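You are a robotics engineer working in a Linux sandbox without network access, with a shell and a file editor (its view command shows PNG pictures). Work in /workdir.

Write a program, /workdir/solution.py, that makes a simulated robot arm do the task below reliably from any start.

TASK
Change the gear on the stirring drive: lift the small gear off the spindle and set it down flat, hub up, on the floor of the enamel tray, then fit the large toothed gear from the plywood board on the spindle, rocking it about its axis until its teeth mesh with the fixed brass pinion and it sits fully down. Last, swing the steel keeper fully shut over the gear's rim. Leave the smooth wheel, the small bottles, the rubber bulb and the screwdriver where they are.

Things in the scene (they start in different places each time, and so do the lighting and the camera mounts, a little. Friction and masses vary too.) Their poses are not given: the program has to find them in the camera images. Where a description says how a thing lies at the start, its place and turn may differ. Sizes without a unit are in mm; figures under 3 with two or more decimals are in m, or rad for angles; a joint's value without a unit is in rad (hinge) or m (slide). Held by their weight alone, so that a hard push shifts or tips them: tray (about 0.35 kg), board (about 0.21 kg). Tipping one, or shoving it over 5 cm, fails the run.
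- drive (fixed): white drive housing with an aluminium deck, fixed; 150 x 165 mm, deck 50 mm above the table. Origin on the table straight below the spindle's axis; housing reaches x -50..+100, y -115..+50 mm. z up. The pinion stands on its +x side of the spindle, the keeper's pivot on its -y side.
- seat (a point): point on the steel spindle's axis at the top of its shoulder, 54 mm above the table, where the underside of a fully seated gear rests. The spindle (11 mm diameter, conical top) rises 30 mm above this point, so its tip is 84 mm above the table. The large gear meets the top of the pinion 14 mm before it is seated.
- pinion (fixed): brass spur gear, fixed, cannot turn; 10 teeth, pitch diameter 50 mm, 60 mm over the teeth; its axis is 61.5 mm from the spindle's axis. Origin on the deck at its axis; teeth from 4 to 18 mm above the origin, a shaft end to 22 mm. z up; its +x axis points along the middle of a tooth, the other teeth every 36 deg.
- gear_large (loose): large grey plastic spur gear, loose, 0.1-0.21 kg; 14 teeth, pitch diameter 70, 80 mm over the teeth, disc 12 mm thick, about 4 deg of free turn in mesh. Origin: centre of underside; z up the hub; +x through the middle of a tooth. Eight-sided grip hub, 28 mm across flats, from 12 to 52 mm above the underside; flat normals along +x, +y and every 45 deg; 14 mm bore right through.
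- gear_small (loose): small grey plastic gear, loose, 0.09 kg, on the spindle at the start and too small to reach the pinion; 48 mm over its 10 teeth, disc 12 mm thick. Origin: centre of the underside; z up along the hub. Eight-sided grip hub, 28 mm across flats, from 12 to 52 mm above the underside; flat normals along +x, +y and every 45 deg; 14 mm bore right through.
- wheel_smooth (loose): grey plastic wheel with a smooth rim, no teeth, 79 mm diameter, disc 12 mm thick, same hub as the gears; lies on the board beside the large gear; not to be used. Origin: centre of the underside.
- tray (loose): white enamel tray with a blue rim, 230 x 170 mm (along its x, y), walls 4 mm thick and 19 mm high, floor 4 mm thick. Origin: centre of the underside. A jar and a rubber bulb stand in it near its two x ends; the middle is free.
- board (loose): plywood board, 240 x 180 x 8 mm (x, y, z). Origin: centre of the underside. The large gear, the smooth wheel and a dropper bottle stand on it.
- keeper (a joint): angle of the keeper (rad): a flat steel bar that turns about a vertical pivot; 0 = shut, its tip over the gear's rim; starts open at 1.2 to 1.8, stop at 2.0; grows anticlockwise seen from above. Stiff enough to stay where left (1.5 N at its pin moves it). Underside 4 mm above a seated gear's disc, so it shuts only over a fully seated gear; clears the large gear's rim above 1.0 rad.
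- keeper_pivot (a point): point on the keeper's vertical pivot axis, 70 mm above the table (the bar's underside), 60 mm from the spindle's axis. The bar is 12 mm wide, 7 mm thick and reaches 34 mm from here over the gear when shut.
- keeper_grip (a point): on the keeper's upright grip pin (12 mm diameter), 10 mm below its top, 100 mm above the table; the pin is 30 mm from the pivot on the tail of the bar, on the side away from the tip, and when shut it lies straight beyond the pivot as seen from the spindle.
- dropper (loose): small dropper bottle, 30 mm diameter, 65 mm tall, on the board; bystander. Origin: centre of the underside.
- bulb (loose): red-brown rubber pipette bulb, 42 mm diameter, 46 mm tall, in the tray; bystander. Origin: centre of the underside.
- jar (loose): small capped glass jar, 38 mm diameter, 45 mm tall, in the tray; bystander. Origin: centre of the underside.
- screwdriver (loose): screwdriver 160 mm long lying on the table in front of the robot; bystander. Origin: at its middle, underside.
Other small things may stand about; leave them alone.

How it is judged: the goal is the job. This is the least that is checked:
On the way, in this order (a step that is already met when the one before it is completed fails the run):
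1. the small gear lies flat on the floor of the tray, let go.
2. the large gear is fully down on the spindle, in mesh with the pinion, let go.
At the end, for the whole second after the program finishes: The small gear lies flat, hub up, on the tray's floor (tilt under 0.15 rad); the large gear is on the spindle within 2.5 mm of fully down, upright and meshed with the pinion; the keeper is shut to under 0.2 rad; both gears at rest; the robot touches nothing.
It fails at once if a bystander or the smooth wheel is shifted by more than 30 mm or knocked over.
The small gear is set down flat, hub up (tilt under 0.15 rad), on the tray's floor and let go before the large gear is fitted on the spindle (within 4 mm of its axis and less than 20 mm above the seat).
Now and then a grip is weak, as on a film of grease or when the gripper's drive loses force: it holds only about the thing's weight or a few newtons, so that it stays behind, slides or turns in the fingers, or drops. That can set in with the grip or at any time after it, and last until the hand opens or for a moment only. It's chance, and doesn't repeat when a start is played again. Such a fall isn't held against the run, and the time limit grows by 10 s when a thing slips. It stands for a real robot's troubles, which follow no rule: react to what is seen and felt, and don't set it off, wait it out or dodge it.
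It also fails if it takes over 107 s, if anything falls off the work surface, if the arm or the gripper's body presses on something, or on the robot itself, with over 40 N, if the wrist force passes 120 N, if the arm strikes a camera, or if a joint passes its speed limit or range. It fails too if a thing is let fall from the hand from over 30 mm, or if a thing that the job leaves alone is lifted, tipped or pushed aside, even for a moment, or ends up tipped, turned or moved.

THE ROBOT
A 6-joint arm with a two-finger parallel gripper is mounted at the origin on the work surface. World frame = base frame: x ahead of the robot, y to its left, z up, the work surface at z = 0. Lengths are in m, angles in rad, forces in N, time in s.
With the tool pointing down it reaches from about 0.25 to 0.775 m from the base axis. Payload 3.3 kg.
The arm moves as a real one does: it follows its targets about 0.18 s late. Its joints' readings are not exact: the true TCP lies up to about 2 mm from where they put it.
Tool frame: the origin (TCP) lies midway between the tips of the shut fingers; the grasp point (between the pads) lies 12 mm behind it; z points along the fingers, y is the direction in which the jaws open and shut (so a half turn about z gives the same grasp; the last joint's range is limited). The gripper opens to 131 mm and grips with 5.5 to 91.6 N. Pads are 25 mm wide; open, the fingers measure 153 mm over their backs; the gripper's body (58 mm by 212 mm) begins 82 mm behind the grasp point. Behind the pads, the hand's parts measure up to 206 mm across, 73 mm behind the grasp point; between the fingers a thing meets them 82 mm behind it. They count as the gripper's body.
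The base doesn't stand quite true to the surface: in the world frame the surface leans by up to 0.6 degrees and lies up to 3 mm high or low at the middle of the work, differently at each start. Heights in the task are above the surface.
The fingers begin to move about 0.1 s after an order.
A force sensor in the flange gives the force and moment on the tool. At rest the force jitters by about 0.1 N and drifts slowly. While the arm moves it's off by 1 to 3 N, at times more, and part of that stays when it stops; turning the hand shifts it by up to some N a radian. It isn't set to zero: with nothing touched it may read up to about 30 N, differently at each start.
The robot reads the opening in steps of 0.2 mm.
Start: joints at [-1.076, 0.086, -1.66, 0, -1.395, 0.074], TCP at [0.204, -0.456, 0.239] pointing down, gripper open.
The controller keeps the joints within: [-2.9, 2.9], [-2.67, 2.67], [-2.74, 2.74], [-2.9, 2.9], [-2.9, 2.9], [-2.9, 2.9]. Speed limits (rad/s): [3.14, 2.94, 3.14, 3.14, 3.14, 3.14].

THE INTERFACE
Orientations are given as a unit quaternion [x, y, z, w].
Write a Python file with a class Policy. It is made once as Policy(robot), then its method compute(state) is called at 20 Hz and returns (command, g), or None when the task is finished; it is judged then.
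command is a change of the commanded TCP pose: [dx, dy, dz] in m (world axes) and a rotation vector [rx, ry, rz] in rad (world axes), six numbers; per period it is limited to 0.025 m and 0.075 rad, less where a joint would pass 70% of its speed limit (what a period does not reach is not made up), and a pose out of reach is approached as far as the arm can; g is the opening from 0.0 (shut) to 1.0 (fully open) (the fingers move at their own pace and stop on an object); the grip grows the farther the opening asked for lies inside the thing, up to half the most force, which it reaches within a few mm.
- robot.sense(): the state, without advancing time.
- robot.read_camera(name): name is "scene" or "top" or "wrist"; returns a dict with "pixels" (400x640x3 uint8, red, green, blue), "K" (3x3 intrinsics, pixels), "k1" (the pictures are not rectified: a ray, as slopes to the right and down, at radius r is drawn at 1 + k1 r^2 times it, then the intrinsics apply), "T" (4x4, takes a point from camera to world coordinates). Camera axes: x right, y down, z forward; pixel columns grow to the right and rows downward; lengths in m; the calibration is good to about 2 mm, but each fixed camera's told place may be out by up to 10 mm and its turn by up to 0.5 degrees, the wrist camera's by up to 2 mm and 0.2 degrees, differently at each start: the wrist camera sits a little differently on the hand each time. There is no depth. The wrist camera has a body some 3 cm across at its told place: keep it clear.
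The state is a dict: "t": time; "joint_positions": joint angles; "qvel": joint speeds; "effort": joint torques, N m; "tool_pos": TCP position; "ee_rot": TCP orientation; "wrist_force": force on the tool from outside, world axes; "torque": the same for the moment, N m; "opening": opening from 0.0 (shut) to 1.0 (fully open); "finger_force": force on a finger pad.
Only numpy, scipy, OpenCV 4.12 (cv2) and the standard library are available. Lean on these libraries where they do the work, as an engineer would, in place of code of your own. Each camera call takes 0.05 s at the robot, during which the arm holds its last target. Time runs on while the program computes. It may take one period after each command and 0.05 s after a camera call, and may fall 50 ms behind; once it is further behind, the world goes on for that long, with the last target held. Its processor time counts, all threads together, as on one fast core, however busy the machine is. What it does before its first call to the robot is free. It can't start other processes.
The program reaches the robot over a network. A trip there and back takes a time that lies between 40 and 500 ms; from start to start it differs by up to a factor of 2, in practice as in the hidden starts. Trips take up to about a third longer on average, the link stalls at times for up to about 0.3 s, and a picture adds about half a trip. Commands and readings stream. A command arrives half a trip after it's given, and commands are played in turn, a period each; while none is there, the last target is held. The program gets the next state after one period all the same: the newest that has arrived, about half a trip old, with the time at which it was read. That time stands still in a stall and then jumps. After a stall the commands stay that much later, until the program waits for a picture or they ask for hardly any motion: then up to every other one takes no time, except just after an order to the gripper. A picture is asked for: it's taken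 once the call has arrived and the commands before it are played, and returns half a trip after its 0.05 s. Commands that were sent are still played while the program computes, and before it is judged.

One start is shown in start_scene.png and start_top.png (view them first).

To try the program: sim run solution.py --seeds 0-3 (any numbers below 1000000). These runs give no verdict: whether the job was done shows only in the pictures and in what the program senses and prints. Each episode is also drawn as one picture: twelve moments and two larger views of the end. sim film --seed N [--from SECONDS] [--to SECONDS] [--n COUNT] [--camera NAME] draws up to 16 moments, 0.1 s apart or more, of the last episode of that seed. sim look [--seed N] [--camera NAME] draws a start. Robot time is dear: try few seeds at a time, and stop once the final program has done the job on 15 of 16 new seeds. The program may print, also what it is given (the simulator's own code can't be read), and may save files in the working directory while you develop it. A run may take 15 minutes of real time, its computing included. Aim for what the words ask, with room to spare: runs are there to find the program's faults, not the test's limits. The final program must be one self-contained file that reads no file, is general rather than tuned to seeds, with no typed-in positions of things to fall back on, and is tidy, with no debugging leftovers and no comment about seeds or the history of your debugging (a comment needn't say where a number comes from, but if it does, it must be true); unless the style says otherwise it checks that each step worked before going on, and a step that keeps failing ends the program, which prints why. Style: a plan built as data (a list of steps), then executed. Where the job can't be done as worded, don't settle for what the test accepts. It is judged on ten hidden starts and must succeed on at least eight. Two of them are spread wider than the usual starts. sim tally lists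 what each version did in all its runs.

View /workdir/start_scene.png

View /workdir/start_top.png

```bash
cd /workdir; ls -la; sim --help; sim run --help; sim look --help; sim film --help; nproc; python3 -V; python3 -c "import cv2,scipy,numpy;print(cv2.__version__,scipy.__version__,numpy.__version__)"; pip list 2>/dev/null
```

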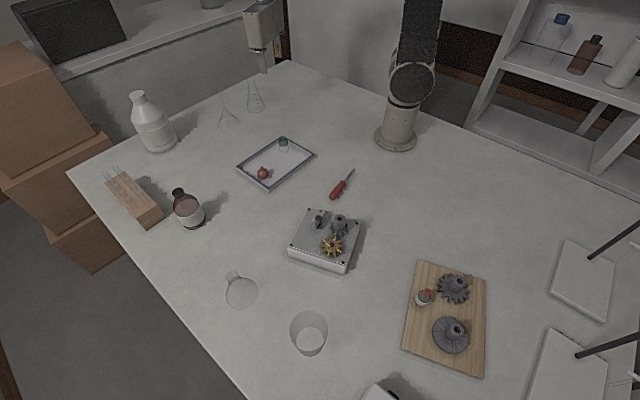

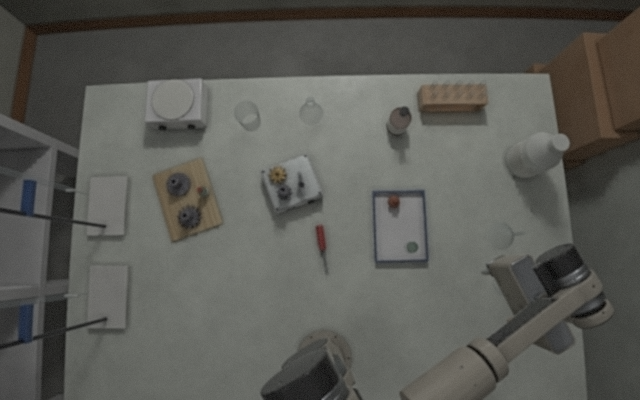

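```text
total 680
drwxr-xr-x  3 agent agent   4096 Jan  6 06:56 .
drwxr-xr-x 23 root  root    4096 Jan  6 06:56 ..
drwxr-xr-x  2 agent agent   4096 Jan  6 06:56 pics
-rw-r--r--  1 agent agent 361175 Jan  1  1970 start_scene.png
-rw-r--r--  1 agent agent 318991 Jan  1  1970 start_top.png
usage: sim [-h] {run,look,film,tally} ...

positional arguments:
  {run,look,film,tally}

options:
  -h, --help            show this help message and exit
usage: sim run [-h] [--seeds SEEDS] [--film] program

positional arguments:
  program

options:
  -h, --help     show this help message and exit
  --seeds SEEDS
  --film
usage: sim look [-h] [--seed SEED] [--camera CAMERA]

options:
  -h, --help       show this help message and exit
  --seed SEED
  --camera CAMERA
usage: sim film [-h] [--seed SEED] [--from START] [--to STOP] [--n N]
                [--camera CAMERA]

options:
  -h, --help       show this help message and exit
  --seed SEED
  --from START
  --to STOP
  --n N
  --camera CAMERA
4
Python 3.13.15
4.12.0 1.16.1 2.3.5
```

```bash
cd /workdir; for s in 1 2 3 4 5 6; do sim look --seed $s --camera top; done; sim look --seed 1 --camera wrist; ls pics
```

```text
picture: /workdir/pics/look_1.png
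picture: /workdir/pics/look_2.png
picture: /workdir/pics/look_3.png
picture: /workdir/pics/look_4.png
picture: /workdir/pics/look_5.png
picture: /workdir/pics/look_6.png
picture: /workdir/pics/look_7.png
look_1.png
look_2.png
look_3.png
look_4.png
look_5.png
look_6.png
look_7.png
```

```bash
cd /workdir; python3 -c "
import cv2,numpy as np
im=[cv2.imread(f'pics/look_{i}.png') for i in range(1,8)]
print([i.shape for i in im])
cv2.imwrite('m.png',np.vstack([np.hstack(im[i:i+2]) for i in (0,2,4)]))"
```

View /workdir/m.png

View /workdir/pics/look_7.png

```text
[(400, 640, 3), (400, 640, 3), (400, 640, 3), (400, 640, 3), (400, 640, 3), (400, 640, 3), (400, 640, 3)]
```

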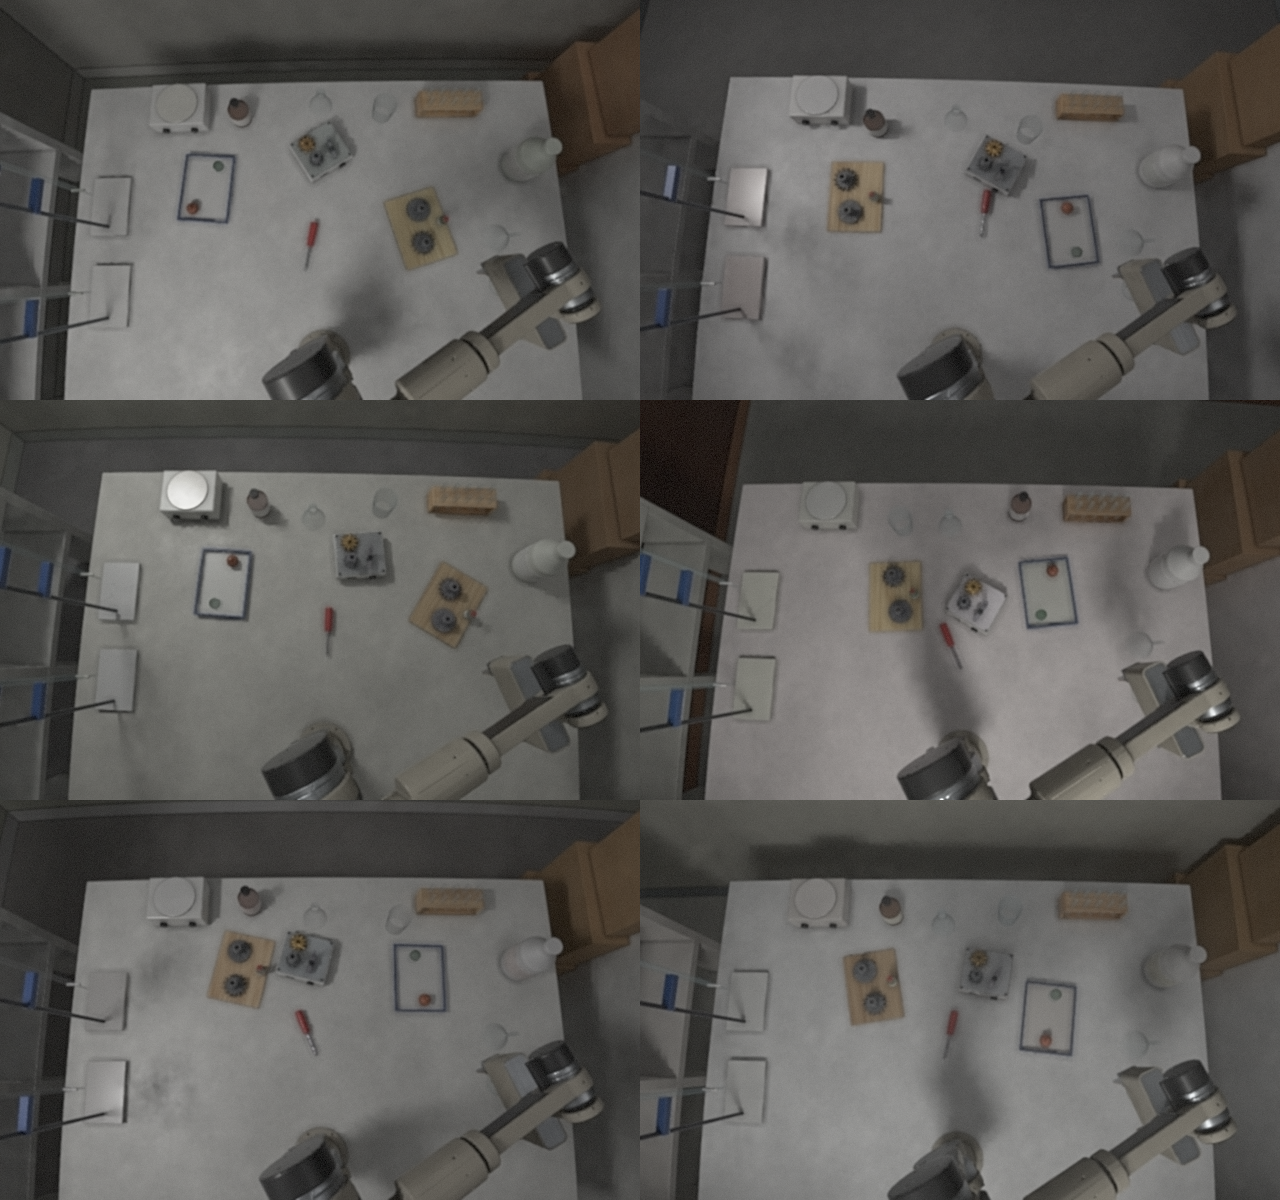

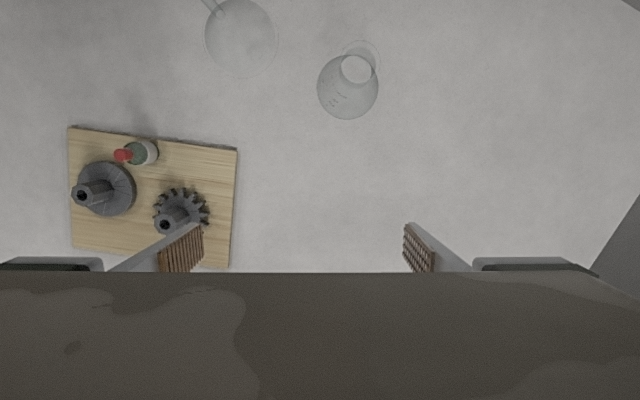

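```bash
cd /workdir; mkdir -p dev data; cat > dev/p0.py <<'E'
import numpy as np, pickle, time
np.set_printoptions(precision=4,suppress=True,linewidth=160)
class Policy:
    def __init__(s,robot):
        s.r=robot; s.n=0
        st=robot.sense(); print(st)
        d={}
        for c in ('top','scene','wrist'):
            d[c]=robot.read_camera(c); print(c,d[c]['K'],d[c]['k1'],d[c]['T'],list(d[c]),robot.sense()['t'],sep='\n')
        d['st']=st
        pickle.dump(d,open('data/p0_%d.pkl'%(time.time()*10%1e6),'wb'))
    def compute(s,st):
        s.n+=1
        print(s.n,round(st['t'],3),st['tool_pos'],st['wrist_force'],st['opening'],st['finger_force'])
        if s.n>50: return None
        return ([0,0,0.01 if 5<=s.n<15 else 0,0,0,0], 1.0 if s.n<20 else 0.0)
E
sim run dev/p0.py --seeds 1; ls data pics
```

```text
seed 1: ran (4.58 s)
  peaks (forces smoothed over 0.04 s; joint_speed as a share of its limit): {'wrist_N': 2.01, 'joint_speed': 0.13}
  printed:
    {'t': 0.0, 'joint_positions': array([-1.076 ,  0.0865, -1.6608,  0.0001, -1.3952,  0.074 ]), 'qvel': array([-0.0005,  0.0004, -0.0016, -0.    ,  0.0017,  0.0014]), 'effort': array([  0.1634, -28.3186,  19.1222,  -0.949 ,   0.016 ,   0.0046]), 'tool_pos': array([ 0.2042, -0.4562,  0.2381]), 'ee_rot': array([ 0.8392, -0.5438, -0.0004, -0.0003]), 'wrist_force': array([  2.1543, -14.831 ,  -6.5853]), 'torque': array([0.0386, 0.0073, 0.0046]), 'finger_force': 0.0, 'opening': 1.0000914773593537}
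    top
    [[368.7649   0.     319.825 ]
     [  0.     368.7649 195.2345]
     [  0.       0.       1.    ]]
    -0.07055249352989451
    [[-0.0201 -0.9839  0.1774  0.2934]
     [-0.9998  0.0207  0.0016  0.0087]
     [-0.0053 -0.1773 -0.9841  1.2346]
     [ 0.      0.      0.      1.    ]]
    ['pixels', 'K', 'k1', 'T']
    0.1667
    scene
    [[279.5954   0.     317.649 ]
     [  0.     279.5954 196.8443]
     [  0.       0.       1.    ]]
    -0.04354251771456821
    [[-0.67    0.5703 -0.4753  0.8703]
     [ 0.7423  0.5241 -0.4175  0.3405]
     [ 0.011  -0.6326 -0.7744  0.6773]
     [ 0.      0.      0.      1.    ]]
    ['pixels', 'K', 'k1', 'T']
    0.3583
    wrist
    [[293.8678   0.     322.9581]
     [  0.     293.8678 201.2713]
     [  0.       0.       1.    ]]
    -0.02847819305674402
    [[-0.9127 -0.3985 -0.091   0.2204]
     [-0.4087  0.8893  0.2052 -0.5222]
     [-0.0008  0.2245 -0.9745  0.4214]
     [ 0.      0.      0.      1.    ]]
    ['pixels', 'K', 'k1', 'T']
    0.6333
    1 0.633 [ 0.2042 -0.4561  0.2381] [  2.0645 -14.6703  -6.6767] 1.0000914773593537 0.0
    2 0.692 [ 0.2042 -0.4562  0.2381] [  2.1002 -14.8755  -6.5902] 1.0000914773593537 0.0
    3 0.717 [ 0.2042 -0.4562  0.2381] [  2.0764 -14.8811  -6.5163] 1.0000914773593537 0.0
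    4 0.792 [ 0.2042 -0.4561  0.2381] [  2.0599 -14.652   -6.6405] 1.0000914773593537 0.0
    5 0.842 [ 0.2042 -0.4562  0.2381] [  2.2819 -14.8541  -6.4458] 1.0000914773593537 0.0
    6 0.875 [ 0.2042 -0.4562  0.2381] [  1.9439 -14.8965  -6.6055] 1.0000914773593537 0.0
    7 0.942 [ 0.2042 -0.4562  0.2381] [  2.1295 -14.5907  -6.5961] 1.0000914773593537 0.0
    8 0.983 [ 0.2042 -0.4562  0.2381] [  1.9741 -14.6932  -6.6533] 1.0000914773593537 0.0
    9 1.033 [ 0.2042 -0.4561  0.2381] [  2.0845 -14.8316  -6.5637] 1.0000914773593537 0.0
    10 1.075 [ 0.2042 -0.4561  0.2382] [  2.2758 -14.803   -8.0622] 1.0000914773593537 0.0
    11 1.125 [ 0.2037 -0.4553  0.2406] [  2.8397 -14.1967  -9.4186] 1.0000914773593537 0.0
    12 1.167 [ 0.2034 -0.4547  0.2453] [  1.4871 -14.1293  -9.4604] 1.0000914773593537 0.0
    13 1.233 [ 0.2037 -0.4552  0.2569] [  1.8711 -13.7653  -7.7507] 1.0000914773593537 0.0
    14 1.275 [ 0.204  -0.4558  0.2652] [  2.9158 -13.6968  -6.3823] 1.0000914773593537 0.0
    15 1.325 [ 0.2042 -0.4563  0.2753] [  2.9855 -14.4907  -6.2798] 1.0000914773593537 0.0
    16 1.383 [ 0.2044 -0.4565  0.287 ] [  3.5808 -13.7091  -6.0252] 1.0000914773593537 0.0
    17 1.442 [ 0.2044 -0.4566  0.2986] [  4.0977 -14.2962  -7.8729] 1.0000914773593537 0.0
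    18 1.467 [ 0.2044 -0.4566  0.3036] [  3.1142 -13.779   -7.7268] 1.0000914773593537 0.0
    19 1.517 [ 0.2044 -0.4567  0.3133] [  2.5598 -15.1532  -6.2872] 1.0000914773593537 0.0
    20 1.55 [ 0.2045 -0.4567  0.3196] [  2.3603 -13.5167  -5.9862] 1.0000914773593537 0.0
    21 1.633 [ 0.2048 -0.4574  0.3317] [  1.869  -13.8575  -5.3017] 1.0000914773593537 0.0
    22 1.683 [ 0.2049 -0.4575  0.3353] [  2.2388 -14.7662  -5.8962] 1.0000914773593537 0.0
    23 1.742 [ 0.2046 -0.457   0.3368] [  1.9262 -14.6551  -6.3239] 1.0000914773593537 0.0
    24 1.783 [ 0.2044 -0.4566  0.3371] [  1.8726 -14.4574  -6.738 ] 1.0000914773593537 0.0
    25 1.842 [ 0.2041 -0.4561  0.3371] [  1.6327 -14.4024  -6.7949] 0.9930782131422473 0.0
    26 1.892 [ 0.204  -0.456   0.3373] [  1.8923 -14.6439  -6.7787] 0.9397774050922397 0.0
    27 1.942 [ 0.2041 -0.456   0.3375] [  2.5415 -14.4702  -6.5963] 0.8626314987040707 0.0
    28 1.983 [ 0.2041 -0.456   0.3377] [  2.1474 -14.4719  -6.3414] 0.7924988565330081 0.0
    29 2.033 [ 0.2041 -0.4561  0.338 ] [  2.5032 -14.2066  -6.4053] 0.7055343802408904 0.0
    30 2.075 [ 0.2042 -0.4562  0.3381] [  2.3766 -14.6362  -6.8065] 0.631193779539564 0.0
    31 2.133 [ 0.2042 -0.4562  0.3383] [  1.9827 -14.4751  -6.7742] 0.5273974691263912 0.0
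    32 2.183 [ 0.2042 -0.4562  0.3383] [  1.9579 -14.4307  -7.3058] 0.4390303399908523 0.0
    33 2.242 [ 0.2042 -0.4563  0.3384] [  2.3625 -14.6632  -6.9233] 0.3338313767342583 0.0
    34 2.292 [ 0.2042 -0.4563  0.3385] [  2.4252 -14.3258  -6.8966] 0.24546424759871932 0.0
    35 2.333 [ 0.2042 -0.4563  0.3385] [  2.0124 -14.5427  -7.0082] 0.1711236468973929 0.0
    36 2.392 [ 0.2043 -0.4563  0.3385] [  2.0956 -14.4446  -7.0984] 0.0687299893276414 0.0
    37 2.433 [ 0.2042 -0.4563  0.3385] [  1.8763 -14.317   -7.1489] 0.028053056868425068 0.0
    38 2.475 [ 0.2043 -0.4563  0.3386] [  2.2368 -14.4972  -7.1851] 0.011221222747370026 0.0
    39 2.533 [ 0.2043 -0.4563  0.3386] [  1.9961 -14.0761  -7.1339] 0.0042079585302637595 0.0
    40 2.583 [ 0.2043 -0.4563  0.3386] [  1.8895 -14.1673  -7.0684] 0.0028053056868425066 0.0
    41 2.642 [ 0.2043 -0.4563  0.3386] [  2.0637 -14.0735  -7.1062] 0.0028053056868425066 0.0
    42 2.683 [ 0.2043 -0.4563  0.3386] [  2.2212 -14.257   -7.1624] 0.0028053056868425066 0.0
    43 2.733 [ 0.2043 -0.4563  0.3386] [  1.7702 -14.1233  -7.3644] 0.0028053056868425066 0.0
    44 2.783 [ 0.2043 -0.4563  0.3386] [  2.0463 -14.0327  -7.0937] 0.0028053056868425066 0.0
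    45 2.825 [ 0.2043 -0.4564  0.3386] [  2.0891 -14.1167  -7.2949] 0.0028053056868425066 0.0
    46 2.883 [ 0.2043 -0.4563  0.3386] [  1.6852 -14.0833  -7.1699] 0.0028053056868425066 0.0
    47 2.933 [ 0.2043 -0.4563  0.3386] [  1.7577 -14.2298  -7.144 ] 0.0028053056868425066 0.0
    48 2.992 [ 0.2043 -0.4563  0.3386] [  1.8486 -14.2485  -7.2495] 0.0028053056868425066 0.0
    49 3.033 [ 0.2043 -0.4563  0.3386] [  2.0965 -13.8564  -7.2048] 0.0028053056868425066 0.0
    50 3.092 [ 0.2043 -0.4563  0.3386] [  1.8776 -13.9418  -7.1873] 0.0028053056868425066 0.0
    51 3.133 [ 0.2043 -0.4564  0.3386] [  1.6216 -14.1967  -6.8729] 0.0028053056868425066 0.0
seed 1 drawn, picture: /workdir/pics/film_1_1.png
1 run
data:
p0_186815.pkl

pics:
film_1_1.png
look_1.png
look_2.png
look_3.png
look_4.png
look_5.png
look_6.png
look_7.png
```

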